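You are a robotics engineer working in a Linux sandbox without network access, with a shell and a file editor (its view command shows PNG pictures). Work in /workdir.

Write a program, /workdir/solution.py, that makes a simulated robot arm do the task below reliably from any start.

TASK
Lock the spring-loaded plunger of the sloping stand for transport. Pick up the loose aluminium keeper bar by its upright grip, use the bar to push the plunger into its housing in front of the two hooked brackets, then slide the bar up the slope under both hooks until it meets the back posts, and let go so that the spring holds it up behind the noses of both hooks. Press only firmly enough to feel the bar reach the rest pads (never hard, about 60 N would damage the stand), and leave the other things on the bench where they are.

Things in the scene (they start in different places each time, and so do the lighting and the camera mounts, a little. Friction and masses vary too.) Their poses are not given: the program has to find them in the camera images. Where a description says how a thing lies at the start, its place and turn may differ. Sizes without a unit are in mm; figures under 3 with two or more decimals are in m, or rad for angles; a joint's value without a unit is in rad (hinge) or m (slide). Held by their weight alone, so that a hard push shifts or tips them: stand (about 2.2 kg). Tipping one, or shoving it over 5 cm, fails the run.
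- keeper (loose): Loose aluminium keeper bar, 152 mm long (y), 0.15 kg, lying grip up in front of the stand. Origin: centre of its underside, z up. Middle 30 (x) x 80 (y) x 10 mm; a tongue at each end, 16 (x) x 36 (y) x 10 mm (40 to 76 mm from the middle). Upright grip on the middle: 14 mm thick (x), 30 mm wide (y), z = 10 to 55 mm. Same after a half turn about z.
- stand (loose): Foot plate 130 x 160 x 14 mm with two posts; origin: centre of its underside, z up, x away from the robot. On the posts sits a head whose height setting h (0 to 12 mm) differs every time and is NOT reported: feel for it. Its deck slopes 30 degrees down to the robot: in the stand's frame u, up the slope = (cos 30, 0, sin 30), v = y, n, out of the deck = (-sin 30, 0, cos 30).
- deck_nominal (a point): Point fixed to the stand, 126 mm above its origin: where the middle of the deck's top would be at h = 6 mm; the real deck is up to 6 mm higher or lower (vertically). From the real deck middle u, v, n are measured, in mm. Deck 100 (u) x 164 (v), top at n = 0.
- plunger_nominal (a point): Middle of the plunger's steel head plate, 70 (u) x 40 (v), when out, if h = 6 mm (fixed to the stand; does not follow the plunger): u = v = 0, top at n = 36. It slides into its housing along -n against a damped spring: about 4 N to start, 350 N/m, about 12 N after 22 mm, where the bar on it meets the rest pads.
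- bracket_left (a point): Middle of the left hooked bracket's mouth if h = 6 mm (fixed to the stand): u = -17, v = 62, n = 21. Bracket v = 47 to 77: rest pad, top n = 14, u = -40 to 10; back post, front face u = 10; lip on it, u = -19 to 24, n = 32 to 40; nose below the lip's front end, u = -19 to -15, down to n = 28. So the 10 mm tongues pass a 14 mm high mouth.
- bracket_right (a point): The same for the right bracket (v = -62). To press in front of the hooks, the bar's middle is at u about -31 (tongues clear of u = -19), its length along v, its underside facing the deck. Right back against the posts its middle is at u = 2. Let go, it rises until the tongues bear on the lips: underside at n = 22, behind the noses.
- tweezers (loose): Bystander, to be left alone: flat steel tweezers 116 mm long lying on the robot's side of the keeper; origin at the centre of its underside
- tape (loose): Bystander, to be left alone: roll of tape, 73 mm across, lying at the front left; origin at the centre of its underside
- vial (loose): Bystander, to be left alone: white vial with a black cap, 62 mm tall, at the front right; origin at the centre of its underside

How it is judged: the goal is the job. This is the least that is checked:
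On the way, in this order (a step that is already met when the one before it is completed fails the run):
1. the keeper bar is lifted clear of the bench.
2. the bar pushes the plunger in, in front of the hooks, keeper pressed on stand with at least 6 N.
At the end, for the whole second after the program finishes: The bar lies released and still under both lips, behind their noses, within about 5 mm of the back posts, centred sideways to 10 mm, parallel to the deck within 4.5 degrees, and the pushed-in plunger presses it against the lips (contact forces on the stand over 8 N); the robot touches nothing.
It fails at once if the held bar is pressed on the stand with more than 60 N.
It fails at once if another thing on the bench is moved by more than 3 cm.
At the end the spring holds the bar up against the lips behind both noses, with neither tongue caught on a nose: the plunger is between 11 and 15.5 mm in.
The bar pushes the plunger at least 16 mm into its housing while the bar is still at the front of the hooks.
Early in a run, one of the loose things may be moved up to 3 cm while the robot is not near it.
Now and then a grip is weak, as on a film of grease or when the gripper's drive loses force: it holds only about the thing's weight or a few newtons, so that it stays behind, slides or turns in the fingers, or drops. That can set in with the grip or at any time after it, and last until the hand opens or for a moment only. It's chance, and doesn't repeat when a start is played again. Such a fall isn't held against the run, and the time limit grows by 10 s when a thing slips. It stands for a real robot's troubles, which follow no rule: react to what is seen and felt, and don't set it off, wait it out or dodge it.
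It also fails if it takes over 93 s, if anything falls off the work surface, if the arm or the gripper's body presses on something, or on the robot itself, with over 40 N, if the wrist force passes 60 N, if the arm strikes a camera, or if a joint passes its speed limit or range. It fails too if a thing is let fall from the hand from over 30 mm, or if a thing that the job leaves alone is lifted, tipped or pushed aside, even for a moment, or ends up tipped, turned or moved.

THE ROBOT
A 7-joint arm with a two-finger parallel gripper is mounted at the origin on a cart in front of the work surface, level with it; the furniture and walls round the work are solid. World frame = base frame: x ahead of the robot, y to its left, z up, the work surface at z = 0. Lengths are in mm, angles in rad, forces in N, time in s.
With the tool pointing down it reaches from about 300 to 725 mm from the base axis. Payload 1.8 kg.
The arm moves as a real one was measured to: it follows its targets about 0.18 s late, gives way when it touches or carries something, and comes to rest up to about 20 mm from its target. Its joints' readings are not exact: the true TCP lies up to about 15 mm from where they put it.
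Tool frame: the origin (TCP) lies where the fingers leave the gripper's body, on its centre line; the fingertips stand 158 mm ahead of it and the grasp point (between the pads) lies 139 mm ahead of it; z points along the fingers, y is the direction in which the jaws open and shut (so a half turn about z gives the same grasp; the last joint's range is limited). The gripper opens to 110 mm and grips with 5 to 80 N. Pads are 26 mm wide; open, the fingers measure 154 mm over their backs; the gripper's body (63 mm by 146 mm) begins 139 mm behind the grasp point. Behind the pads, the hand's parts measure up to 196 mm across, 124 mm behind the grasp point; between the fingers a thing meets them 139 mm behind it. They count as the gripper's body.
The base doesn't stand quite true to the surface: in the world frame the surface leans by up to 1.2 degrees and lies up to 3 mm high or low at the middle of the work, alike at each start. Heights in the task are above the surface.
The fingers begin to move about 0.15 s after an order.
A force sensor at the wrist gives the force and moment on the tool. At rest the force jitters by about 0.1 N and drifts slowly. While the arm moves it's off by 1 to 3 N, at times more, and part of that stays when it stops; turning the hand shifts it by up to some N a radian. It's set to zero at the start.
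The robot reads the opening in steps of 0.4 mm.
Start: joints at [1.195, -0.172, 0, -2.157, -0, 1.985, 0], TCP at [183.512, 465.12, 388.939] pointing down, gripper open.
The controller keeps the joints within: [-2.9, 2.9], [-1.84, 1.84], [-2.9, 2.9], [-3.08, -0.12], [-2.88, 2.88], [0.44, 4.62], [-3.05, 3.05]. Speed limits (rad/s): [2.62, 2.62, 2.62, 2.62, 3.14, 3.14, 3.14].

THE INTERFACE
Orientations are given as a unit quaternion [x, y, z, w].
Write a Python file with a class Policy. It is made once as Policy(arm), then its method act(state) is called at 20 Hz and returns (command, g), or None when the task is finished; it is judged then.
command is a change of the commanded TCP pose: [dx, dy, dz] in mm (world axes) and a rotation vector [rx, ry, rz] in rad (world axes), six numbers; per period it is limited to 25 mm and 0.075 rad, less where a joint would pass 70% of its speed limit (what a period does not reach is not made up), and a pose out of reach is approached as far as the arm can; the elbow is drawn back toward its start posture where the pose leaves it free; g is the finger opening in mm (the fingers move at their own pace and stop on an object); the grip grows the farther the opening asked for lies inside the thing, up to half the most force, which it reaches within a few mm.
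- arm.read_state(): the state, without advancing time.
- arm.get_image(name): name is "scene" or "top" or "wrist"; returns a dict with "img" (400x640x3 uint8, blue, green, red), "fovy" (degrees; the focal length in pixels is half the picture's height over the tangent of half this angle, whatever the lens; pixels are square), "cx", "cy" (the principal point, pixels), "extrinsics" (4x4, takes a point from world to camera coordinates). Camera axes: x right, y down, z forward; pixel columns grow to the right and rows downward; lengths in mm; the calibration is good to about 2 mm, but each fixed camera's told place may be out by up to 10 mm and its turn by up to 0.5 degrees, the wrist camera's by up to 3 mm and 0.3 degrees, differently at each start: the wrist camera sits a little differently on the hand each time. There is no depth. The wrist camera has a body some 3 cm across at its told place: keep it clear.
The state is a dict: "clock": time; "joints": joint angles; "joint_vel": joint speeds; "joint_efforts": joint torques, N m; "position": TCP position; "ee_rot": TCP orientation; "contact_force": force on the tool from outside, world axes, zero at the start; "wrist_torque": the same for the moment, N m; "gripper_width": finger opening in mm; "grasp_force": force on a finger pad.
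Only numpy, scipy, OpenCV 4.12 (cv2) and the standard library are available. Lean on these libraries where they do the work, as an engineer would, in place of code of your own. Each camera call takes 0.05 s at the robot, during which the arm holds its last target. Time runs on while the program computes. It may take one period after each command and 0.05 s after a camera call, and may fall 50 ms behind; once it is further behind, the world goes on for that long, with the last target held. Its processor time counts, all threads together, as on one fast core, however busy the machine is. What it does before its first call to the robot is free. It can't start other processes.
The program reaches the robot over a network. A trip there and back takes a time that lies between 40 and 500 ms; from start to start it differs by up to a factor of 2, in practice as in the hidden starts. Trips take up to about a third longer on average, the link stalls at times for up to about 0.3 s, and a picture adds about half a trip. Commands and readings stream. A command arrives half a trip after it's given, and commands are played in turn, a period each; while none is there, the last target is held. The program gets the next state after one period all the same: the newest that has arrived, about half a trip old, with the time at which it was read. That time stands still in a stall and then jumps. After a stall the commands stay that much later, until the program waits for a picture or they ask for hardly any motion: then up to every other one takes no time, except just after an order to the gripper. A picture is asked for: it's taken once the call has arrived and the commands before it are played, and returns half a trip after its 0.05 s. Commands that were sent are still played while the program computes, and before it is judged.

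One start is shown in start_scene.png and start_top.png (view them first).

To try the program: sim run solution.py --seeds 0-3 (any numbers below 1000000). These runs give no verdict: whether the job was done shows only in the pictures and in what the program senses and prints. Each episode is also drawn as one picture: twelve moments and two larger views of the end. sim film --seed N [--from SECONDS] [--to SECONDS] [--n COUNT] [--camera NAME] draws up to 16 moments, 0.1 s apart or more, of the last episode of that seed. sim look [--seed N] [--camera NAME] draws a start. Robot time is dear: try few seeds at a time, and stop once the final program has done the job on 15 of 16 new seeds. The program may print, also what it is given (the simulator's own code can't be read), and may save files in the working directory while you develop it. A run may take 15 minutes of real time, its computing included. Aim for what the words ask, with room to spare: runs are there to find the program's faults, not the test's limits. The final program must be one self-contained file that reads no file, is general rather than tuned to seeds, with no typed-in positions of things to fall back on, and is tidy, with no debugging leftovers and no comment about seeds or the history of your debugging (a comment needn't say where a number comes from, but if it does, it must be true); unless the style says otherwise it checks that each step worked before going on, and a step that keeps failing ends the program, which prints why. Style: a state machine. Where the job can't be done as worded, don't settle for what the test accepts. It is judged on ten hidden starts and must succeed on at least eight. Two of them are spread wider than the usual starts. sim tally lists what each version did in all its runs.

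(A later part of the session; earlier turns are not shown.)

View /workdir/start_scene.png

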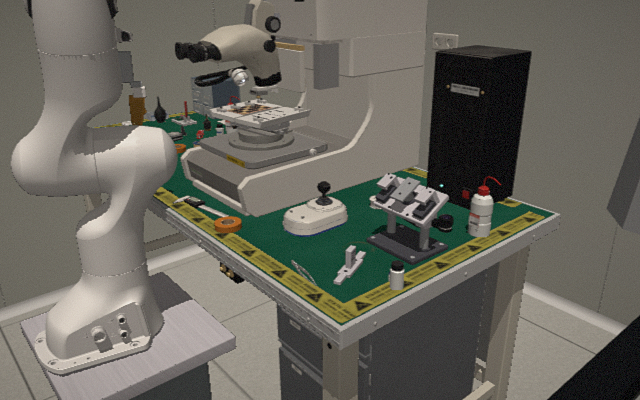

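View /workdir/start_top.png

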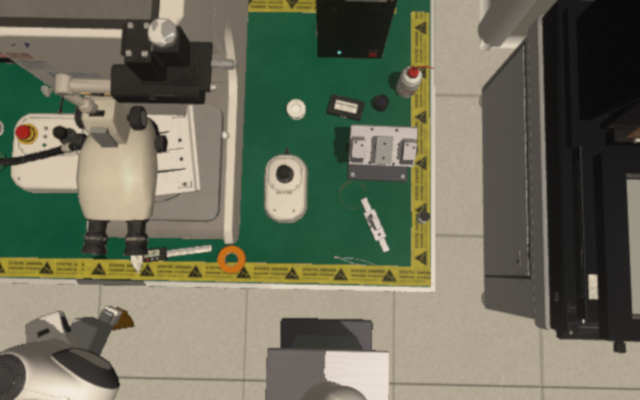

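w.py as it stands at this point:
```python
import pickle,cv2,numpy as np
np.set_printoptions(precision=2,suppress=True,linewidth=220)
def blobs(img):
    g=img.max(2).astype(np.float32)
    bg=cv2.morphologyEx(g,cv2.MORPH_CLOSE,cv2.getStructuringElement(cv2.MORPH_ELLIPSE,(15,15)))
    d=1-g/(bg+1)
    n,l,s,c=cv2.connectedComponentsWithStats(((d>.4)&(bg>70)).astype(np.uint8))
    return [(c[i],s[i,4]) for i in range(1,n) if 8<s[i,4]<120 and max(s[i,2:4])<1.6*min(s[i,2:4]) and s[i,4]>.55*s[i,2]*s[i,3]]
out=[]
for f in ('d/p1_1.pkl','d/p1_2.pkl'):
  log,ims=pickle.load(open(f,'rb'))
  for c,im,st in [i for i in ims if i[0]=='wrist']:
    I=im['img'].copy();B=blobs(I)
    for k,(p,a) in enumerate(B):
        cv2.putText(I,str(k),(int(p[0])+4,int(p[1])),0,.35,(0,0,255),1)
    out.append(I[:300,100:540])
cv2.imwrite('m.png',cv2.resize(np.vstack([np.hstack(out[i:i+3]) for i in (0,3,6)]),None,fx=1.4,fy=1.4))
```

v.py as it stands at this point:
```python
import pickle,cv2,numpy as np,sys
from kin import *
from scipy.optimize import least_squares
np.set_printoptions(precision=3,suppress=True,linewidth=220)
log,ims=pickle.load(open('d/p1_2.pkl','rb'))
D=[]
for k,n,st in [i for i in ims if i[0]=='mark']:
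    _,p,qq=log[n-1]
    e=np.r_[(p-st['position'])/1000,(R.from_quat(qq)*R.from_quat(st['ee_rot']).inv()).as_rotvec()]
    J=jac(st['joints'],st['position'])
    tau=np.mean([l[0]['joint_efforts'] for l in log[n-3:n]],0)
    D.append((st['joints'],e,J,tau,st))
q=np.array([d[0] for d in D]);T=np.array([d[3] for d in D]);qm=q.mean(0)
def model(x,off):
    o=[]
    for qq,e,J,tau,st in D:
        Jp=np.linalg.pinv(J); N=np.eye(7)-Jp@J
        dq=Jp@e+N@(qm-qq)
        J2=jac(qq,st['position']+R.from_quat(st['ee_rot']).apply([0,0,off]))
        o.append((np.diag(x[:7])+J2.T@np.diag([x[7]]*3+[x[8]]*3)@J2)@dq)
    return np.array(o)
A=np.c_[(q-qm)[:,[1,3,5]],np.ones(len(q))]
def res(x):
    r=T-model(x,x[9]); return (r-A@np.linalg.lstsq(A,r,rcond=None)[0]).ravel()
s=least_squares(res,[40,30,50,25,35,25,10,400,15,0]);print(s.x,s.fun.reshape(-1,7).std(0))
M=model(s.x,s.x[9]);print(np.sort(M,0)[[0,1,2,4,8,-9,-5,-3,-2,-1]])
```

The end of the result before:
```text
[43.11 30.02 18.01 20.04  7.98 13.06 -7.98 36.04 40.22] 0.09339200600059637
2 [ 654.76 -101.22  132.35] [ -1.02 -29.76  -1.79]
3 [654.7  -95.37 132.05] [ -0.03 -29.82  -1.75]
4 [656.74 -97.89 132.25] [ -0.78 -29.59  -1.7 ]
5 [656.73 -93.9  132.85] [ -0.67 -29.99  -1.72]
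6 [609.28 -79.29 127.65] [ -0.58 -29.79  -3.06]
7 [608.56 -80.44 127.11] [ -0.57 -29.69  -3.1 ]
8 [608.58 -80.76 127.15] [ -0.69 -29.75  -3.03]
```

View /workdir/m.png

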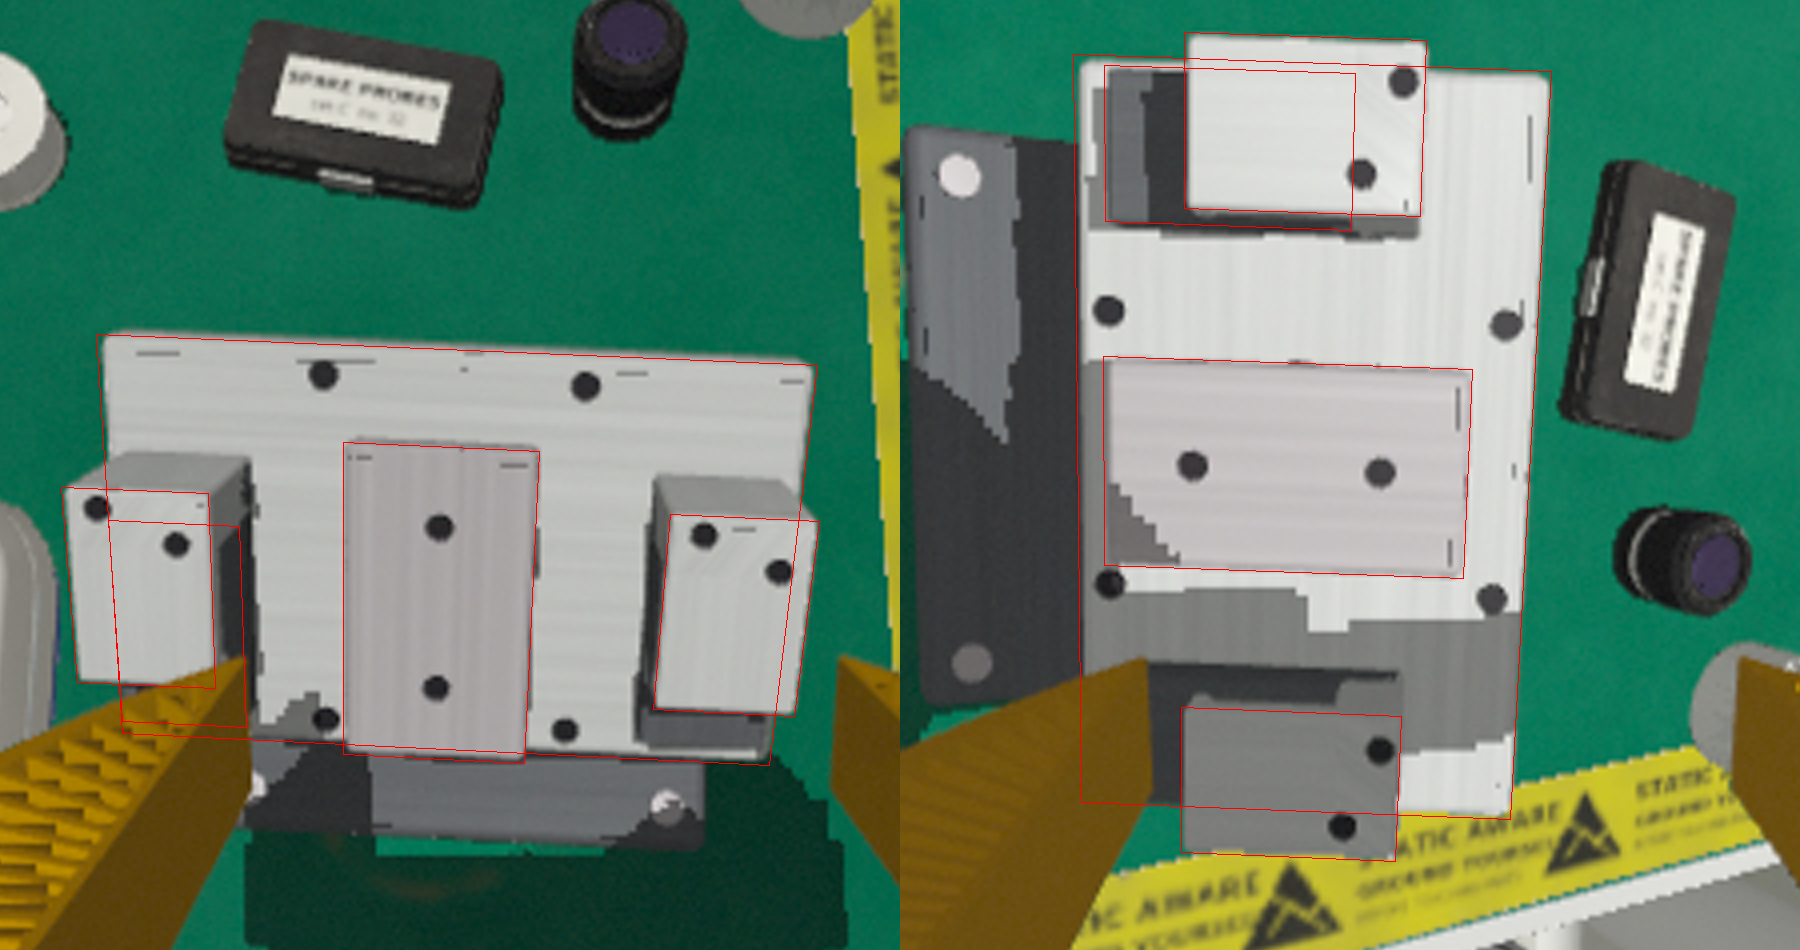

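```bash
cd /workdir; for s in $(seq 6 29); do sim look --seed $s --camera top; done >/dev/null; ls pics | wc -l
cat > solution.py <<'E'
"""Lock the stand's spring plunger with the keeper bar.

The top camera finds the stand and the bar roughly; the wrist camera measures them
(the stand by its black screws, the bar by its outline). The arm is soft and sticky, so a
servo adds offsets for joint friction, sag and contact load to the commanded pose.
The job itself is a state machine: see Policy.

Units: mm, rad, N, s. Poses are 4x4 matrices. The "hand" frame is the tool frame moved to
the fingertips; the "deck" frame is the stand's (u, v, n).
"""
from collections import deque
from itertools import product

import cv2
import numpy as np
from scipy.ndimage import map_coordinates
from scipy.optimize import least_squares
from scipy.spatial.transform import Rotation

cv2.setNumThreads(1)
inv, norm = np.linalg.inv, np.linalg.norm
DT = 0.05


# ---------------------------------------------------------------- geometry

def pose(xyz=(0, 0, 0), rotvec=(0, 0, 0)):
    T = np.eye(4)
    T[:3, :3] = Rotation.from_rotvec(rotvec).as_matrix()
    T[:3, 3] = xyz
    return T


def apply(T, points):
    return np.asarray(points, float) @ T[:3, :3].T + T[:3, 3]


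def nudged(T, d):
    """T shifted by d[:3] and turned about its own origin by d[3:], in world axes."""
    out = pose(T[:3, 3] + d[:3], d[3:])
    out[:3, :3] = out[:3, :3] @ T[:3, :3]
    return out


def difference(A, B):
    """The six numbers that nudge B onto A."""
    return np.r_[A[:3, 3] - B[:3, 3], Rotation.from_matrix(A[:3, :3] @ B[:3, :3].T).as_rotvec()]


def heading(axis):
    return np.arctan2(axis[1], axis[0])


def box(x, y, z):
    return np.array(list(product(x, y, z)), float)


# ---------------------------------------------------------------- the parts

DECK_ON_STAND = pose((0, 0, 126), (0, -np.pi / 6, 0))
# Screw heads in the deck frame, measured from wrist pictures: deck, plunger, lips.
SCREWS = np.array([(43, 30, 0), (43, -30, 0), (-43, 30, 0), (-43, -30, 0),
                   (18, 0, 36), (-18, 0, 36),
                   (20, 70, 40), (13, 54, 40), (20, -54, 40), (13, -70, 40)], float)
# Shapes are lists of (box corners, brightness), bottom first.
STAND_SHAPE = [(box((-65, 65), (-80, 80), (0, 14)), 0.3)] + [
    (apply(DECK_ON_STAND, corners), shade) for corners, shade in (
        (box((-50, 50), (-82, 82), (-8, 0)), 1.0),
        (box((-40, 10), (47, 77), (0, 14)), 0.3), (box((-40, 10), (-77, -47), (0, 14)), 0.3),
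        (box((-19, 24), (47, 77), (32, 40)), 1.0), (box((-19, 24), (-77, -47), (32, 40)), 1.0),
        (box((-35, 35), (-20, 20), (30, 36)), 0.85))]
BAR_SHAPE = [(box((-8, 8), (-76, 76), (0, 10)), 1.0), (box((-15, 15), (-40, 40), (0, 10)), 1.0),
             (box((-7, 7), (-15, 15), (10, 55)), 1.0)]
WORK_AREA = box((330, 800), (-300, 180), (0,))      # the part of the bench clear of the microscope


# ---------------------------------------------------------------- vision

class View:
    """One calibrated picture."""

    def __init__(self, shot):
        self.img = shot["img"]
        self.extrinsics = np.asarray(shot["extrinsics"], float)
        self.focal = self.img.shape[0] / 2 / np.tan(np.radians(shot["fovy"]) / 2)
        self.centre = np.array([shot["cx"], shot["cy"]])
        blue, green, red = cv2.split(self.img.astype(np.float32))
        self.white = cv2.min(cv2.min(blue, green), red)
        self.chroma = cv2.max(cv2.max(blue, green), red) - self.white
        self.fingers = (red > 1.2 * green) & (green > 1.8 * blue) & (red > 25)

    def project(self, T, points):
        p = apply(self.extrinsics @ T, points)
        return self.focal * p[..., :2] / p[..., 2:] + self.centre

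    def on_plane(self, pixel, z):
        camera = inv(self.extrinsics)
        ray = camera[:3, :3] @ np.r_[(pixel - self.centre) / self.focal, 1]
        return camera[:3, 3] + ray * (z - camera[2, 3]) / ray[2]


def match_shape(view, picture, shape, area, yaws, height):
    """Template search for a shape standing in an area of the bench: (score, pose).

    The template is drawn at the middle of the area, then again where it was found.
    `height` is that of the shape's most visible part above its origin.
    """
    best = (-1.0, pose(area.mean(0)))
    for _ in range(2):
        origin = best[1][:3, 3]
        allowed = np.zeros(picture.shape, np.uint8)
        outline = view.project(np.eye(4), area + (0, 0, height))
        cv2.fillConvexPoly(allowed, cv2.convexHull(np.int32(outline)), 1)
        x, y, w, h = cv2.boundingRect(allowed)
        if w == 0:
            break
        best = (-1.0, best[1])
        for yaw in yaws:
            T = pose(origin, (0, 0, yaw))
            anchor = view.project(T, (0, 0, height))
            hulls = [view.project(T, corners) - anchor for corners, _ in shape]
            margin = norm(view.project(T, (12, 0, height)) - anchor)
            rx, ry = np.int32(np.abs(np.vstack(hulls)).max(0) + margin)
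            template = np.zeros((2 * ry + 1, 2 * rx + 1), np.float32)
            for hull, (_, shade) in zip(hulls, shape):
                cv2.fillConvexPoly(template, cv2.convexHull(np.int32(16 * (hull + (rx, ry)))), shade, shift=4)
            size = 2 * int(margin) + 1
            mask = cv2.dilate(np.uint8(template > 0), np.ones((size, size), np.uint8))
            padded = cv2.copyMakeBorder(picture, ry, ry, rx, rx, cv2.BORDER_CONSTANT, value=0)
            scores = cv2.matchTemplate(padded[y:y + h + 2 * ry, x:x + w + 2 * rx], template,
                                       cv2.TM_CCOEFF_NORMED, mask=mask)
            scores = np.nan_to_num(scores, nan=0, posinf=0, neginf=0)
            _, score, _, at = cv2.minMaxLoc(scores, allowed[y:y + h, x:x + w])
            if score > best[0]:
                found = view.on_plane(np.add(at, (x, y)), origin[2] + height) - (0, 0, height)
                best = (score, pose(found, (0, 0, yaw)))
        area = best[1][:3, 3] + box((-15, 15), (-15, 15), (0,))
        yaws = heading(best[1][:, 0]) + np.radians(np.arange(-6, 7, 2))
    return best
E
cat > t.py <<'E'
from solution import *
import pickle,glob,time
sh=pickle.load(open('d/p0.pkl','rb'))['top'];out=[]
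for i in list(range(1,7))+list(range(9,33)):
    sh['img']=cv2.imread(f'pics/look_{i}.png');v=View(sh);t=time.process_time()
    s,S=match_shape(v,v.white,STAND_SHAPE,WORK_AREA,np.radians(np.arange(-48,49,8)),126)
    k,K=match_shape(v,v.white,BAR_SHAPE,WORK_AREA,np.radians(np.arange(0,180,9)),10)
    print(i,'%.2f %.2f %.2fs'%(s,k,time.process_time()-t),S[:2,3].round(),np.degrees(heading(S[:,0])).round(),K[:2,3].round(),np.degrees(heading(K[:,0])).round(),(inv(S)@K)[:2,3].round())
    I=sh['img'].copy()
    for T,shape in((S,STAND_SHAPE[1:2]),(K,BAR_SHAPE[:1])):
        for c,_ in shape: cv2.polylines(I,[cv2.convexHull(np.int32(v.project(T,c)))],True,(0,0,255))
    out.append(I[60:300,220:460])
cv2.imwrite('m.png',np.vstack([np.hstack(out[i:i+6]) for i in range(0,30,6)]))
E
python3 t.py
```

View /workdir/m.png

```text
35
1 0.91 0.93 0.44s [661. -89.] -2.0 [458. -96.] 117.0 [-203.  -15.]
2 0.72 0.92 0.43s [ 641. -140.] 2.0 [552.  16.] 88.0 [-83. 158.]
3 0.86 0.91 0.35s [693. -99.] 4.0 [537.  26.] 94.0 [-148.  136.]
4 0.91 0.92 0.34s [629. -62.] -2.0 [445. -78.] 70.0 [-183.  -23.]
5 0.92 0.94 0.34s [636. -47.] 16.0 [489. -36.] 43.0 [-138.   51.]
6 0.86 0.92 0.35s [678. -60.] 10.0 [521.   0.] 119.0 [-145.   86.]
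9 0.84 0.92 0.43s [ 634. -130.] -4.0 [494. -63.] 126.0 [-144.   57.]
10 0.90 0.92 0.51s [686. -96.] 0.0 [515. -86.] 119.0 [-170.   10.]
11 0.91 0.94 0.49s [634. -59.] -2.0 [460. -10.] 155.0 [-175.   43.]
12 0.91 0.92 0.51s [673. -98.] -2.0 [453. -62.] 160.0 [-222.   28.]
13 0.87 0.92 0.53s [668. -86.] -10.0 [445.  50.] 171.0 [-244.   95.]
14 0.92 0.89 0.49s [565. -73.] 6.0 [ 406. -156.] 16.0 [-167.  -65.]
15 0.86 0.94 0.40s [658. -86.] -4.0 [502. -23.] 58.0 [-160.   52.]
16 0.93 0.93 0.35s [691. -33.] 14.0 [542. -55.] 166.0 [-150.   14.]
17 0.79 0.91 0.33s [ 666. -137.] 12.0 [558.   3.] 88.0 [-77. 160.]
18 0.75 0.93 0.43s [ 661. -167.] 0.0 [ 489. -131.] 50.0 [-172.   36.]
19 0.72 0.92 0.47s [ 698. -155.] 8.0 [542. -45.] 119.0 [-139.  131.]
20 0.92 0.91 0.38s [646. -79.] 2.0 [515.  -8.] 155.0 [-128.   76.]
21 0.88 0.93 0.34s [ 648. -106.] 12.0 [445. -54.] 77.0 [-189.   92.]
22 0.88 0.93 0.33s [602. -44.] 0.0 [427. -65.] 146.0 [-175.  -20.]
23 0.80 0.92 0.34s [641. -96.] 14.0 [447. -52.] 23.0 [-177.   89.]
24 0.87 0.90 0.33s [661. -67.] -14.0 [492. -23.] 81.0 [-175.    1.]
25 0.88 0.93 0.34s [ 580. -117.] -8.0 [453.  55.] 34.0 [-150.  153.]
26 0.88 0.92 0.34s [ 651. -113.] 6.0 [563.   5.] 94.0 [-75. 127.]
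27 0.92 0.92 0.33s [688. -94.] -4.0 [526. -73.] 25.0 [-163.    9.]
28 0.88 0.90 0.33s [ 648. -101.] -4.0 [445. -15.] 14.0 [-209.   71.]
29 0.91 0.94 0.32s [639. -42.] 14.0 [466. -44.] 74.0 [-168.   40.]
30 0.89 0.90 0.34s [683. -33.] -12.0 [ 523. -152.] 36.0 [-132. -150.]
31 0.92 0.93 0.34s [683. -11.] 0.0 [463.  55.] 81.0 [-220.   66.]
32 0.90 0.91 0.33s [ 624. -122.] -14.0 [510. -78.] 171.0 [-121.   15.]
```

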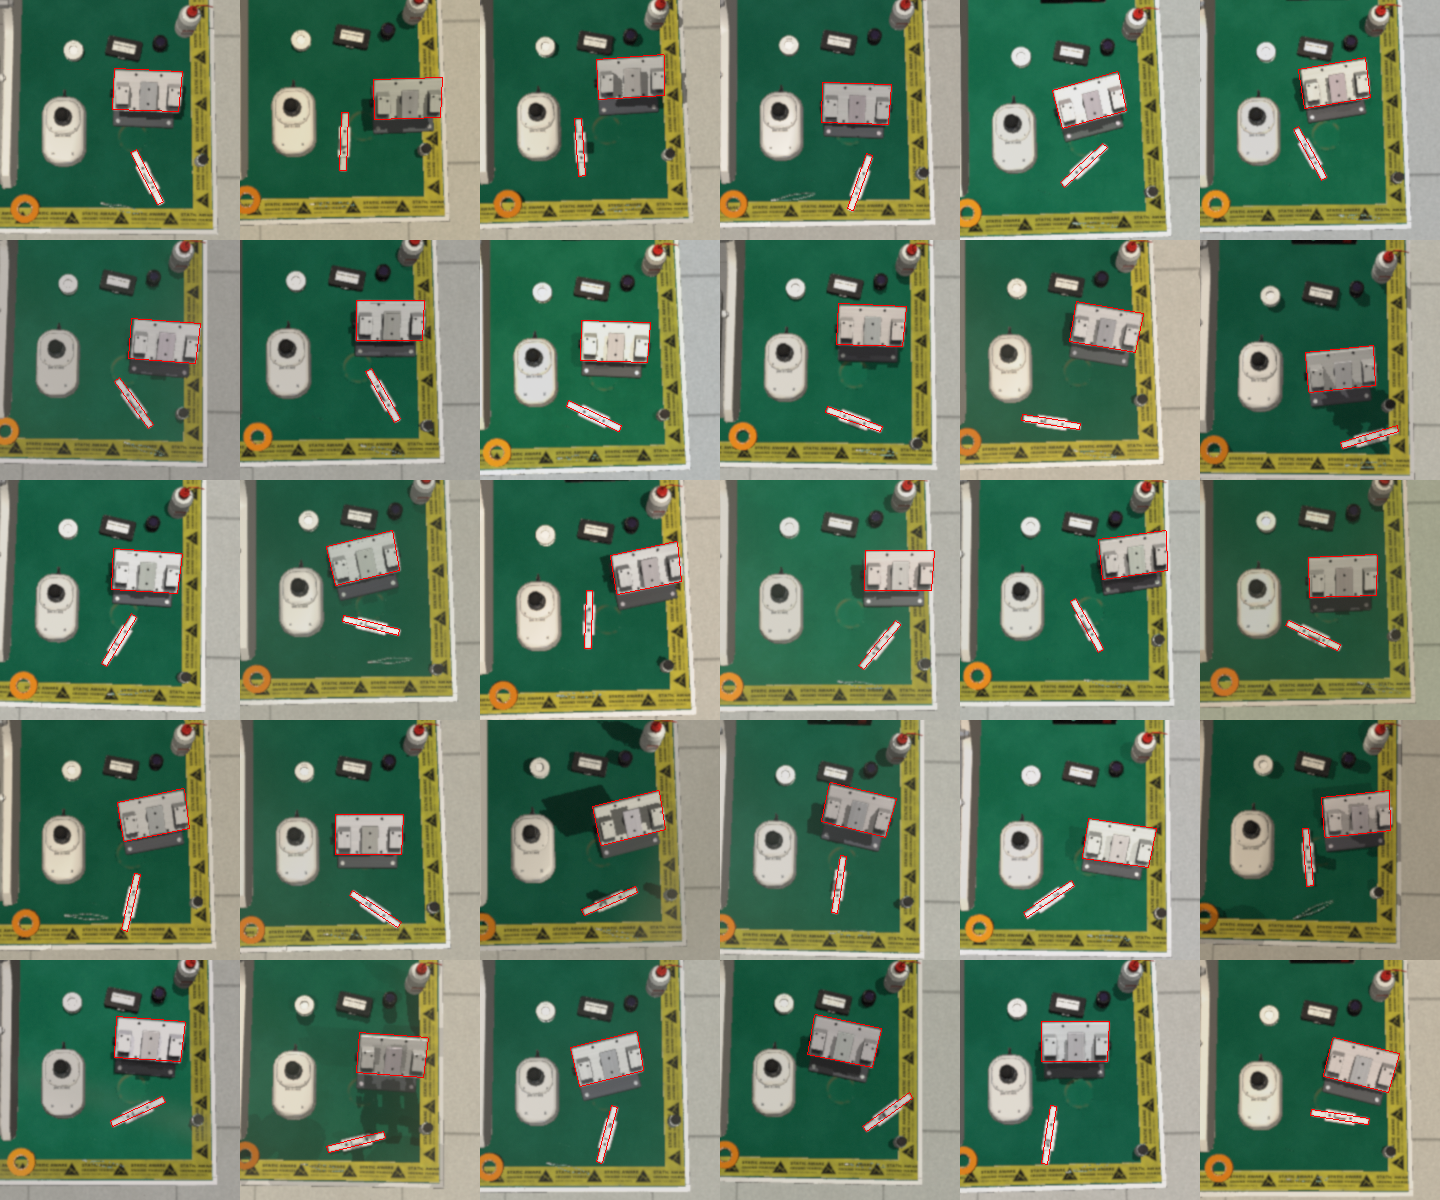

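```bash
cd /workdir; cat >> solution.py <<'E'


def fit_pose(start, prior, spread, residuals):
    """Robust least-squares pose, drawn toward `prior` by the six standard deviations `spread`."""
    def cost(d):
        T = nudged(prior, d * spread)
        r = residuals(T) / 0.3
        return np.r_[r / (1 + (r / 2) ** 2) ** 0.25, d]
    d = least_squares(cost, difference(start, prior) / spread, method="lm", max_nfev=100, xtol=1e-5, ftol=1e-5).x
    return nudged(prior, d * spread)


def dark_spots(view):
    """Centres of the small round dark spots on bright metal."""
    ground = cv2.morphologyEx(view.white, cv2.MORPH_CLOSE, cv2.getStructuringElement(cv2.MORPH_ELLIPSE, (15, 15)))
    darkness = 1 - view.white / (ground + 1)
    count, labels, stats, _ = cv2.connectedComponentsWithStats(np.uint8((darkness > 0.35) & (ground > 45)))
    spots = []
    for i in range(1, count):
        x, y, w, h, area = stats[i]
        if 8 < area < 130 and max(w, h) < 1.6 * min(w, h) and area > 0.55 * w * h and min(x, y) > 0:
            window = np.s_[y - 1:y + h + 1, x - 1:x + w + 1]
            if not view.fingers[window].any():
                m = cv2.moments(np.clip(darkness[window] - 0.15, 0, 0.45))
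                spots.append((x - 1 + m["m10"] / m["m00"], y - 1 + m["m01"] / m["m00"]))
    return np.array(spots).reshape(-1, 2)


def fit_screws(view, spots, start, prior, spread, gates, screws=SCREWS):
    """Pair screws with spots and fit the deck's pose: (number of screws that agree, pose)."""
    T = start
    if len(spots) == 0:
        return 0, T
    for gate in gates:
        gaps = norm(view.project(T, screws)[:, None] - spots, axis=2)
        seen = gaps.min(1) < gate
        if seen.sum() < 2:
            return 0, T
        points, pixels = screws[seen], spots[gaps.argmin(1)[seen]]
        T = fit_pose(T, prior, spread, lambda P: (view.project(P, points) - pixels).ravel())
    return int((norm(view.project(T, points) - pixels, axis=1) < 1).sum()), T


def find_deck(view, prior, spread):
    """The deck's pose from its screws, when `prior` may be several centimetres out."""
    spots = dark_spots(view)
    spots = spots[norm(spots - view.project(prior, (0, 0, 20)), axis=1) < 190]
    if len(spots) < 4:
        return 0, prior
    model, found = view.project(prior, SCREWS) @ (1, 1j), spots @ (1, 1j)
    # Each way of laying two screws on two spots is a similarity of the picture.
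    a, b = np.triu_indices(len(model), 1)
    c, d = np.nonzero(~np.eye(len(found), dtype=bool))
    turn = (found[d] - found[c]) / (model[b] - model[a])[:, None]
    i, j = np.nonzero((abs(np.log(abs(turn))) < 0.2) & (abs(np.angle(turn)) < 0.3))
    laid = found[c[j], None] + turn[i, j, None] * (model - model[a[i], None])
    gaps = abs(laid[:, :, None] - found)
    best = (0, prior)
    for k in np.argsort(np.minimum(gaps.min(2), 7).sum(1))[:3]:
        seen = gaps[k].min(1) < 7
        pixels = spots[gaps[k].argmin(1)[seen]]
        T = fit_pose(prior, prior, spread, lambda P: (view.project(P, SCREWS[seen]) - pixels).ravel())
        best = max(best, fit_screws(view, spots, T, prior, spread, (5, 1.5)), key=lambda fit: fit[0])
        if best[0] >= 7:
            break
    return best


def outline_points(view, T):
    """Points along the bar's silhouette (bar frame) and their outward normals in the picture."""
    pixels = [view.project(T, corners).astype(np.float32) for corners, _ in BAR_SHAPE]
    hulls = [cv2.convexHull(p) for p in pixels]
    points, normals = [], []
    for (corners, _), p in zip(BAR_SHAPE, pixels):
        order = cv2.convexHull(p, returnPoints=False).ravel()
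        for a, b in zip(order, np.roll(order, -1)):
            length = norm(p[b] - p[a])
            if length < 6:
                continue
            normal = np.array([p[b, 1] - p[a, 1], p[a, 0] - p[b, 0]]) / length
            normal *= np.sign(normal @ (p[a] - p.mean(0)))
            for s in np.arange(2.5, length - 2, 2) / length:
                outside = p[a] + s * (p[b] - p[a]) + 1.5 * normal
                if all(cv2.pointPolygonTest(hull, tuple(map(float, outside)), True) < -1.2 for hull in hulls):
                    points.append(corners[a] + s * (corners[b] - corners[a]))
                    normals.append(normal)
    return np.array(points), np.array(normals)


def fit_outline(view, prior, spread, reaches=(7, 3, 2)):
    """Fit the bar's silhouette against the coloured bench: (share that agrees, count, pose)."""
    def sample(picture, at):
        return map_coordinates(picture, (at[..., 1], at[..., 0]), order=1, mode="nearest")

    image = view.img.astype(np.float32)
    metal = view.white > np.maximum(2 * view.chroma, 60)
    colour = image[metal].mean(0) if metal.any() else np.ones(3)
    colour = np.float32(colour / norm(colour))
    tint = norm(image - (image @ colour)[..., None] * colour, axis=2)   # zero on metal, lit or shaded
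    hidden = cv2.dilate(np.uint8(view.fingers), np.ones((5, 5), np.uint8)).astype(np.float32)
    T = prior
    for reach in reaches:
        points, normals = outline_points(view, T)
        steps = np.arange(-reach - 1, reach + 1.01, 0.25)
        lines = view.project(T, points)[:, None] + steps[:, None] * normals[:, None]
        profile = sample(tint, lines)
        rise = profile[:, 8:] - profile[:, :-8]
        # An edge is the middle of a strong rise in tint that starts from bare metal.
        rise = np.where(profile[:, :-8] < 0.5 * profile[:, 8:], rise, 0)
        weight = np.maximum(rise - 0.7 * rise.max(1, keepdims=True), 0)
        weight *= abs(np.arange(rise.shape[1]) - rise.argmax(1)[:, None]) <= 6
        visible = sample(hidden, lines).max(1) == 0
        good = visible & (rise.max(1) > 8)
        if good.sum() < 20:
            return 0.0, 0, T
        offsets = (weight[good] @ steps[4:-4]) / weight[good].sum(1)
        points, normals = points[good], normals[good]
        edges = view.project(T, points) + offsets[:, None] * normals

        def residuals(P):
            return ((view.project(P, points) - edges) * normals).sum(1)
        T = fit_pose(T, prior, spread, lambda P: residuals(P) / 2)
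    agree = int((abs(residuals(T)) < 0.8).sum())
    return agree / visible.sum(), agree, T


# ---------------------------------------------------------------- the arm

TIPS = pose((0, 0, 158))
# Arm links as (a, d, alpha) in the modified Denavit-Hartenberg convention.
LINKS = ((0, 333, 0), (0, 0, -90), (0, 316, 90), (82.5, 0, 90), (-82.5, 384, -90), (0, 0, 90), (88, 0, 90))
LINK_POSES = [pose((a, 0, 0), (np.radians(alpha), 0, 0)) @ pose((0, 0, d)) for a, d, alpha in LINKS]
# Stiffness and joint friction (SI units), fitted to the arm's measured step responses.
JOINT_STIFFNESS = np.diag([37.0, 30, 47, 26, 31, 25, 10])
TOOL_STIFFNESS = np.diag([370.0, 370, 370, 14, 14, 14])
JOINT_FRICTION = np.array([0.65, 0.9, 0.5, 0.9, 0.65, 0.7, 0.4])
TO_SI = np.array([1e-3, 1e-3, 1e-3, 1, 1, 1])


def jacobian(joints, point):
    T, frames = np.eye(4), []
    for link, angle in zip(LINK_POSES, joints):
        c, s = np.cos(angle), np.sin(angle)
        T = T @ link @ np.array([[c, -s, 0, 0], [s, c, 0, 0], [0, 0, 1, 0], [0, 0, 0, 1]])
        frames.append(T)
    frames = np.array(frames)
    axes = frames[:, :3, 2]
    return np.c_[np.cross(axes, (point - frames[:, :3, 3]) / 1000), axes].T


def hand_pose(state):
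    return pose(state["position"], Rotation.from_quat(state["ee_rot"]).as_rotvec()) @ TIPS


class Servo:
    """Makes the hand follow `target` while it pushes on the world with `push`."""

    LAG = 11            # periods from a command to the reading of its effect
    GAIN = 0.7          # integral gain, 1/s
    MAX_TRIM = np.array([22, 22, 22, 0.08, 0.08, 0.08])

    def __init__(self, state):
        self.target = hand_pose(state)
        self.commanded = self.target @ inv(TIPS)
        self.past = deque([self.target] * self.LAG, self.LAG)
        self.trim = np.zeros(6)
        self.push = np.zeros(3)
        self.free_axes = []         # directions left to force control
        self.clock = state["clock"]

    def error(self, hand, target):
        e = difference(target, hand)
        for axis in self.free_axes:
            e[:3] -= axis * (axis @ e[:3])
        return e

    def command(self, state):
        hand = hand_pose(state)
        error = self.error(hand, self.past[0])
        ahead = difference(self.target, self.past[0])
        velocity = difference(self.target, self.past[-1]) / DT
        self.past.append(self.target)
        slow = norm(ahead[:3]) < 12 and norm(ahead[3:]) < 0.03
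        if slow and state["clock"] > self.clock:
            self.trim += self.GAIN * DT * np.clip(error, -self.MAX_TRIM / 3, self.MAX_TRIM / 3)
            self.trim = np.clip(self.trim, -self.MAX_TRIM, self.MAX_TRIM)
        self.clock = state["clock"]

        J = jacobian(state["joints"], hand[:3, 3])
        J_tool = jacobian(state["joints"], state["position"])
        stiffness = JOINT_STIFFNESS + J_tool.T @ TOOL_STIFFNESS @ J_tool
        to_go = np.linalg.pinv(J) @ (TO_SI * (error * slow + velocity))
        band = JOINT_FRICTION / np.diag(stiffness)
        torque = 0.75 * JOINT_FRICTION * np.clip(2.5 * to_go / band, -1, 1) + J[:3].T @ self.push
        offset = J @ np.linalg.solve(stiffness, torque) / TO_SI

        step = difference(nudged(self.target, offset + self.trim) @ inv(TIPS), self.commanded)
        step /= max(1, norm(step[:3]) / 20, norm(step[3:]) / 0.06)
        self.commanded = nudged(self.commanded, step)
        return step


# ---------------------------------------------------------------- the job

def spreads(xy, z, tilt_degrees, yaw_degrees):
    return np.r_[xy, xy, z, np.radians([tilt_degrees, tilt_degrees, yaw_degrees])]


def spring_force(n):
    """The plunger's force on a bar whose underside is at height n over the deck."""
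    return np.clip(2 * (PLUNGER_TOP - n), 0, 4) + 0.35 * max(PLUNGER_TOP - n, 0)


PLUNGER_TOP, PAD_TOP, LOCKED_HEIGHT = 36, 14, 22      # n of the bar's underside
PRESS_U, POSTS_U = -33, 2                             # u of the bar's middle
# The hand on the bar: jaws across the grip, tips just over the shoulders, camera over the -y tongue.
HAND_ON_BAR = pose((0, 0, 15), (0, 0, -np.pi / 2)) @ pose(rotvec=(np.pi, 0, 0))
OPEN, SHUT = 40, 0
CLEAR_HEIGHT = 215          # fingertips above the stand and the clutter round it
MAX_TRIES = 4


class Failure(Exception):
    """A step cannot be completed."""


class Policy:
    """Each state is a generator that yields once a period and returns the next state."""

    def __init__(self, arm):
        self.arm = arm
        self.state = self.servo = None
        self.readings = deque(maxlen=12)    # recent (hand pose, force)
        self.opening = OPEN
        self.deck = self.bar = None         # poses in the world
        self.held = None                    # the bar's pose in the hand frame
        self.tare = np.zeros(3)
        self.tries = {}
        self.machine = self.run()

    def act(self, state):
        self.state = state
        self.readings.append((hand_pose(state), np.array(state["contact_force"])))
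        if self.servo is None:
            self.servo = Servo(state)
        try:
            next(self.machine)
        except StopIteration:
            return None
        except Failure as failure:
            print(f"Stopped at {state['clock']:.1f} s: {failure}")
            return None
        return self.servo.command(self.state), self.opening

    def run(self):
        step = self.survey
        while step is not None:
            name = step.__name__
            self.tries[name] = self.tries.get(name, 0) + 1
            if self.tries[name] > MAX_TRIES:
                raise Failure(f"the step '{name}' keeps failing")
            self.say(name)
            step = yield from step()
        self.say("the bar is locked")

    # ---- senses

    def say(self, text):
        print(f"{self.state['clock']:5.1f} s  {text}")

    @property
    def hand(self):
        return hand_pose(self.state)

    def look(self, camera="wrist"):
        view = View(self.arm.get_image(camera))
        self.state = self.arm.read_state()
        return view

    def force(self, count=4):
        return np.mean([f for _, f in list(self.readings)[-count:]], axis=0) - self.tare

    def zero_force(self):
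        self.tare = self.tare + self.force(8)

    def deck_force(self):
        """The force on the hand along u, v, n."""
        return self.force() @ self.deck[:3, :3]

    def bar_on_deck(self):
        """The held bar's u, v, n."""
        return (inv(self.deck) @ self.hand @ self.held)[:3, 3]

    def gripping(self):
        return 11 < self.state["gripper_width"] < 18

    # ---- motions

    def wait(self, seconds):
        for _ in range(round(seconds / DT)):
            yield

    def move(self, goal, speed=250, stop=None):
        """Glide to a hand pose. Returns False if `stop` cut the move short."""
        start = self.servo.target
        d = difference(goal, start)
        count = round(max(1.5 * norm(d[:3]) / speed, 1.5 * norm(d[3:]) / 1.0, 0.4) / DT)
        for t in np.arange(1, count + 1) / count:
            if stop is not None and stop():
                return False
            self.servo.target = nudged(start, d * t * t * (3 - 2 * t))
            yield
        return True

    def settle(self, mm=1.5, degrees=0.6, timeout=3.0):
        """Wait until the hand rests at its target."""
        yield from self.wait(0.5)
        for _ in range(round(timeout / DT)):
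            error = self.servo.error(self.hand, self.servo.target)
            drift = difference(self.hand, self.readings[-6][0])
            if norm(error[:3]) < mm and norm(error[3:]) < np.radians(degrees) and norm(drift[:3]) < mm / 2:
                return True
            yield
        return False

    def rise_to(self, z):
        if self.servo.target[2, 3] < z:
            yield from self.move(pose((0, 0, z - self.servo.target[2, 3])) @ self.servo.target)

    def holding_bar_at(self, u, v, n):
        """The hand pose that puts the bar square on the deck at u, v, n."""
        return self.deck @ pose((u, v, n)) @ inv(self.held)

    def bench_pose(self, T):
        """A bar pose laid flat on the bench, turned end for end if that suits the wrist."""
        stand = self.deck @ inv(DECK_ON_STAND)
        local = inv(stand) @ T
        yaw = (heading(local[:, 0]) + np.radians(20)) % np.pi - np.radians(20)
        flat = stand @ pose(local[:3, 3], (0, 0, yaw))
        return flat

    # ---- states

    def survey(self):
        """Find the stand and the bar roughly in the top picture."""
        view = self.look("top")
        stand_score, stand = match_shape(view, view.white, STAND_SHAPE, WORK_AREA, np.radians(np.arange(-48, 49, 8)), 126)
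        bar_score, self.bar = match_shape(view, view.white, BAR_SHAPE, WORK_AREA, np.radians(np.arange(0, 180, 9)), 10)
        if min(stand_score, bar_score) < 0.5:
            yield from self.wait(0.5)
            return self.survey
        self.deck, self.held = stand @ DECK_ON_STAND, inv(HAND_ON_BAR)
        # Swing round the base, inside the microscope's eyepieces.
        yield from self.move(pose((330, 130, 260), (0, 0, np.radians(10))) @ pose(rotvec=(np.pi, 0, 0)), 350)
        return self.measure_stand

    def measure_stand(self):
        """Measure the deck's pose, with the hand turned as it will be when it presses."""
        yield from self.move(self.holding_bar_at(0, 85, 75 + 20 * self.tries["measure_stand"]))
        yield from self.settle(6, 2)
        count, deck = find_deck(self.look(), self.deck, spreads(30, 12, 1.5, 8))
        if count < 6:
            return self.measure_stand
        self.deck = deck
        return self.find_bar

    def find_bar(self):
        """Find the bar from high above it."""
        self.opening = OPEN
        over = self.bench_pose(self.bar) @ pose((0, 0, CLEAR_HEIGHT)) @ HAND_ON_BAR @ pose((-40, 0, 0))
        yield from self.move(over)
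        yield from self.settle(6, 2)
        view = self.look()
        score, rough = match_shape(view, np.minimum(view.white, 130), BAR_SHAPE,
                                   self.bar[:3, 3] + box((-70, 70), (-70, 70), (0,)), np.radians(np.arange(0, 180, 9)), 10)
        share, count, bar = fit_outline(view, self.bench_pose(rough), spreads(10, 10, 0.3, 5))
        if score < 0.5 or share < 0.6:
            return self.find_bar
        self.bar = bar
        return self.grasp

    def grasp(self):
        """Measure the bar from close by, lower the fingers round its grip and close them."""
        yield from self.move(self.bar @ pose((0, 0, 62)) @ HAND_ON_BAR, 200)
        yield from self.settle(3, 1)
        share, count, bar = fit_outline(self.look(), self.bar, spreads(10, 6, 0.2, 5))
        if share < 0.6 or count < 70:
            yield from self.rise_to(CLEAR_HEIGHT)
            return self.find_bar
        self.bar = bar
        self.zero_force()
        reached = yield from self.move(bar @ HAND_ON_BAR, 50, stop=lambda: self.force()[2] > 6)
        if reached:
            yield from self.settle()
        if not reached or self.force()[2] > 6:
            self.say("the fingers met something on the way down")
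            yield from self.rise_to(CLEAR_HEIGHT)
            return self.find_bar
        self.opening = SHUT
        yield from self.wait(1.2)
        if not self.gripping():
            self.say("the fingers missed the grip")
            return self.let_go
        self.held = inv(self.hand) @ bar
        return self.lift

    def lift(self):
        """Lift the bar a little and measure how it sits in the hand."""
        yield from self.move(pose((0, 0, 25)) @ self.servo.target, 60)
        yield from self.settle(4, 2)
        view = self.look()
        expected = self.hand @ self.held
        share, count, bar = fit_outline(view, expected, spreads(4, 0.5, 0.1, 1))
        if not self.gripping() or share < 0.7:
            self.say("the bar did not come up with the hand")
            return self.put_down
        self.held = inv(self.hand) @ bar
        return self.carry

    def put_down(self):
        yield from self.move(self.bar @ HAND_ON_BAR, 60)
        yield from self.settle(3, 2)
        return self.let_go

    def let_go(self):
        self.opening = OPEN
        yield from self.wait(1.0)
        yield from self.rise_to(CLEAR_HEIGHT)
        return self.find_bar

    def carry(self):
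        """Bring the bar over the stand and measure the deck again."""
        yield from self.rise_to(CLEAR_HEIGHT - 15)
        yield from self.move(self.holding_bar_at(-50, 45, 75))
        yield from self.settle(4, 1.5)
        count, deck = find_deck(self.look(), self.deck, spreads(20, 3, 0.3, 5))
        if count < 4:
            raise Failure("cannot see the stand")
        self.deck = deck
        return self.align

    def align(self):
        """Hold the bar just over the plunger, in front of the hooks."""
        yield from self.move(self.holding_bar_at(PRESS_U, 0, 47), 80)
        yield from self.settle()
        view = self.look()
        count, deck = fit_screws(view, dark_spots(view), self.deck, self.deck, spreads(2, 1, 0.1, 0.2), (6, 1.5))
        if count < 2:
            raise Failure("cannot see the stand")
        self.deck = deck
        return self.press

    def press(self):
        """Push the plunger in until the force rises above the spring's: the rest pads."""
        normal = self.deck[:3, 2]
        yield from self.wait(0.4)
        self.zero_force()
        self.servo.free_axes = [normal]
        n, extra, surplus = 47.0, 0.0, []
        while True:
            if n > PAD_TOP:
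                n = max(n - 10 * DT, PAD_TOP)
            else:
                extra += 2.5 * DT
            self.servo.target = self.holding_bar_at(PRESS_U, 0, n)
            self.servo.push = -normal * (spring_force(n) + extra)
            yield
            height, force = self.bar_on_deck()[2], self.deck_force()[2]
            if 20 < height < 30:
                surplus.append(force - spring_force(height))
            over = force - spring_force(height) - (np.clip(np.median(surplus), -2, 2) if surplus else 0)
            if height < PAD_TOP + 4 and over > 2.5:
                break
            if over > 8 or extra > 16:
                raise Failure("press blocked")
        self.pad_height, self.pad_force = height, force
        self.say(f"rest pads felt at n = {height:.1f} mm with {force:.1f} N")
        yield from self.settle()
        self.look()
        return self.slide

    def slide(self):
        """Slide the bar along the rest pads until it meets the back posts."""
        uphill, normal = self.deck[:3, 0], self.deck[:3, 2]
        down = -self.servo.push @ normal
        u, along = float(PRESS_U), 0.0
        for _ in range(round(9 / DT)):
            u = min(u + 9 * DT, POSTS_U + 1)
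            along = min(along + 4 * DT, 3)
            down += 0.6 * DT * (self.pad_force - self.deck_force()[2])
            self.servo.target = self.holding_bar_at(u, 0, self.pad_height)
            self.servo.push = along * uphill - down * normal
            yield
            if self.bar_on_deck()[0] > POSTS_U - 0.5 or -self.deck_force()[0] > 10:
                break
        self.look()
        return self.release

    def release(self):
        """Let the spring lift the bar to the lips, open the fingers and withdraw."""
        push = self.servo.push
        u = self.bar_on_deck()[0]
        for t in np.linspace(0, 1, 50):
            self.servo.target = self.holding_bar_at(u, 0, self.pad_height + t * (LOCKED_HEIGHT - PAD_TOP))
            self.servo.push = push * (1 - t)
            yield
        yield from self.wait(0.7)
        self.look()
        self.opening = OPEN
        yield from self.wait(1.0)
        self.servo.free_axes = []
        yield from self.move(self.servo.target @ pose((0, 0, -65)), 80)
        return self.verify

    def verify(self):
        yield from self.move(self.holding_bar_at(0, 85, 95))
        yield from self.settle(6, 2)
        self.look()
        return None
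E
cat > devtail.py <<'E'

import pickle as _pk, os as _os, time as _tm
np.set_printoptions(precision=2,suppress=True,linewidth=200)
_CALLS=[]
def _wrap(name):
    f=globals()[name]
    def g(*a,**k):
        t=_tm.process_time(); r=f(*a,**k); T=r[-1]
        print('     ',name,np.array(r[:-1]),T[:3,3],Rotation.from_matrix(T[:3,:3]).as_euler('xyz',degrees=True),'%.2fs'%(_tm.process_time()-t)); return r
    globals()[name]=g
for _n in _WRAP: _wrap(_n)
_P=Policy
class Policy(_P):
    def __init__(s,arm):
        super().__init__(arm); s.L=[]; s.I=[]; s.name=''
    def say(s,t):
        if ' ' not in t: s.name=t
        super().say(t)
    def look(s,camera='wrist'):
        v=super().look(camera)
        s.I.append(dict(name=s.name,shot=dict(img=v.img,extrinsics=v.extrinsics,cx=v.centre[0],cy=v.centre[1],fovy=np.degrees(2*np.arctan(200/v.focal))),st=s.state,deck=s.deck,bar=s.bar,held=s.held)); return v
    def act(s,st):
        try: r=super().act(st)
        except Exception:
            import traceback; traceback.print_exc(); r=None
        s.L.append(dict(name=s.name,st=st,target=s.servo.target,cmd=s.servo.commanded,trim=s.servo.trim.copy(),push=np.array(s.servo.push),deck=s.deck,held=s.held,tare=s.tare,g=s.opening))
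        if r is None:
            fn='d/r%d.pkl'%(_tm.time()*100%1e7); _pk.dump((s.L,s.I),open(fn,'wb')); print(fn)
        return r
E
cat > go.sh <<'E'
#!/bin/bash
(cat solution.py; echo "_WRAP=['find_deck','fit_outline','match_shape']"; cat devtail.py) > dev.py
sim run dev.py --seeds $1
E
chmod +x go.sh
cat > t.py <<'E'
from solution import *
import pickle,time
np.set_printoptions(precision=2,suppress=True,linewidth=200)
def show(T): return T[:3,3],Rotation.from_matrix(T[:3,:3]).as_euler('xyz',degrees=True)
for f,P,B in (('d/p1_1.pkl',(661,-89,0),(458,-96,0)),('d/p1_2.pkl',(629,-62,0),None)):
  for c,im,st in [i for i in pickle.load(open(f,'rb'))[1] if i[0]=='wrist']:
    v=View(im);t=time.process_time()
    n,T=find_deck(v,pose(P,(0,0,.05))@DECK_ON_STAND,spreads(30,12,1.5,8));print(n,*show(T),time.process_time()-t)
    if B:
        t=time.process_time()
        s,r=match_shape(v,np.minimum(v.white,130),BAR_SHAPE,B+box((-70,70),(-70,70),(0,)),np.radians(np.arange(0,180,9)),10);t1=time.process_time()
        a,b,T=fit_outline(v,r,spreads(10,10,1,5));print('    bar',s,a,b,*show(T),t1-t,time.process_time()-t1)
E
python3 t.py
```

```text
0 [661. -89. 126.] [  0.   -30.     2.86] 0.015466781999999846
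    bar 0.9346960186958313 0.9897959183673469 97 [466.55 -96.11   9.41] [ -0.3    1.57 117.06] 0.18705692399999996 0.04782847499999998
0 [661. -89. 126.] [  0.   -30.     2.86] 0.010279111999999868
    bar 0.8715125918388367 0.9908256880733946 108 [465.87 -94.04   5.92] [ -0.62   1.53 117.29] 0.29060264700000005 0.04681913500000001
10 [ 654.73 -101.14  132.69] [ -0.92 -29.78  -1.84] 0.022333853000000126
    bar 0.8419561982154846 0.9833333333333333 59 [466.07 -98.08   4.63] [ -0.18   0.52 117.05] 0.17271833400000025 0.04628200899999957
10 [654.66 -95.39 132.19] [ -0.09 -29.82  -1.74] 0.02050000299999999
    bar 0.6694076061248779 0.6105263157894737 58 [466.21 -92.66   9.34] [ -0.05   0.46 117.34] 0.20584370600000002 0.034297775999999836
8 [656.38 -97.73 132.92] [ -0.66 -29.65  -1.72] 0.013240475000000362
    bar 0.9531478881835938 0.9859154929577465 140 [466.35 -94.19   5.42] [ -0.28   0.28 117.56] 0.250617085 0.03511019900000001
8 [656.4  -93.97 133.5 ] [ -0.58 -29.98  -1.73] 0.013696016000000366
    bar 0.9586445689201355 0.9652777777777778 139 [467.05 -91.95   5.33] [  0.82   0.52 117.58] 0.24523844299999986 0.03318442499999996
9 [609.23 -79.25 128.  ] [ -0.41 -29.88  -3.09] 0.014171282000000396
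9 [608.41 -80.44 127.46] [ -0.53 -29.62  -3.12] 0.013883626000000149
10 [608.42 -80.74 127.55] [ -0.71 -29.69  -3.05] 0.01582864300000031
```

```bash
cd /workdir; ./go.sh 0
```

```text
seed 0: ran (52.88 s, 0.51 s of it while the program computed)
  peaks (forces smoothed over 0.04 s; joint_speed as a share of its limit): {'wrist_N': 14.32, 'joint_speed': 0.34}
  printed:
      0.0 s  survey
          match_shape [0.91] [660.83 -88.64   0.  ] [ 0.  0. -2.] 0.25s
          match_shape [0.93] [457.76 -96.29   0.  ] [  0.   0. 117.] 0.27s
      2.3 s  measure_stand
          find_deck [10] [657.87 -91.83 134.81] [ -0.26 -30.21  -1.67] 0.03s
      6.6 s  find_bar
          match_shape [0.94] [465.67 -98.55   0.  ] [  0.   0. 117.] 0.28s
          fit_outline [  1. 110.] [465.18 -97.56   7.97] [ -0.11   0.16 117.24] 0.05s
     11.6 s  grasp
          fit_outline [  0.99 159.  ] [465.45 -94.04   4.9 ] [ -0.25   0.16 117.44] 0.04s
     19.3 s  lift
          fit_outline [ 0.86 94.  ] [466.7  -95.65  28.34] [ -0.33   0.26 117.74] 0.06s
     21.9 s  carry
          find_deck [8] [657.25 -91.48 134.61] [ -0.44 -30.14  -1.62] 0.02s
     28.8 s  align
     32.5 s  press
     36.7 s  rest pads felt at n = 14.9 mm with 13.7 N
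     37.8 s  slide
     42.8 s  release
     48.8 s  verify
     51.4 s  the bar is locked
    d/r2108091.pkl
seed 0 drawn, picture: /workdir/pics/film_4_0.png
1 run
```

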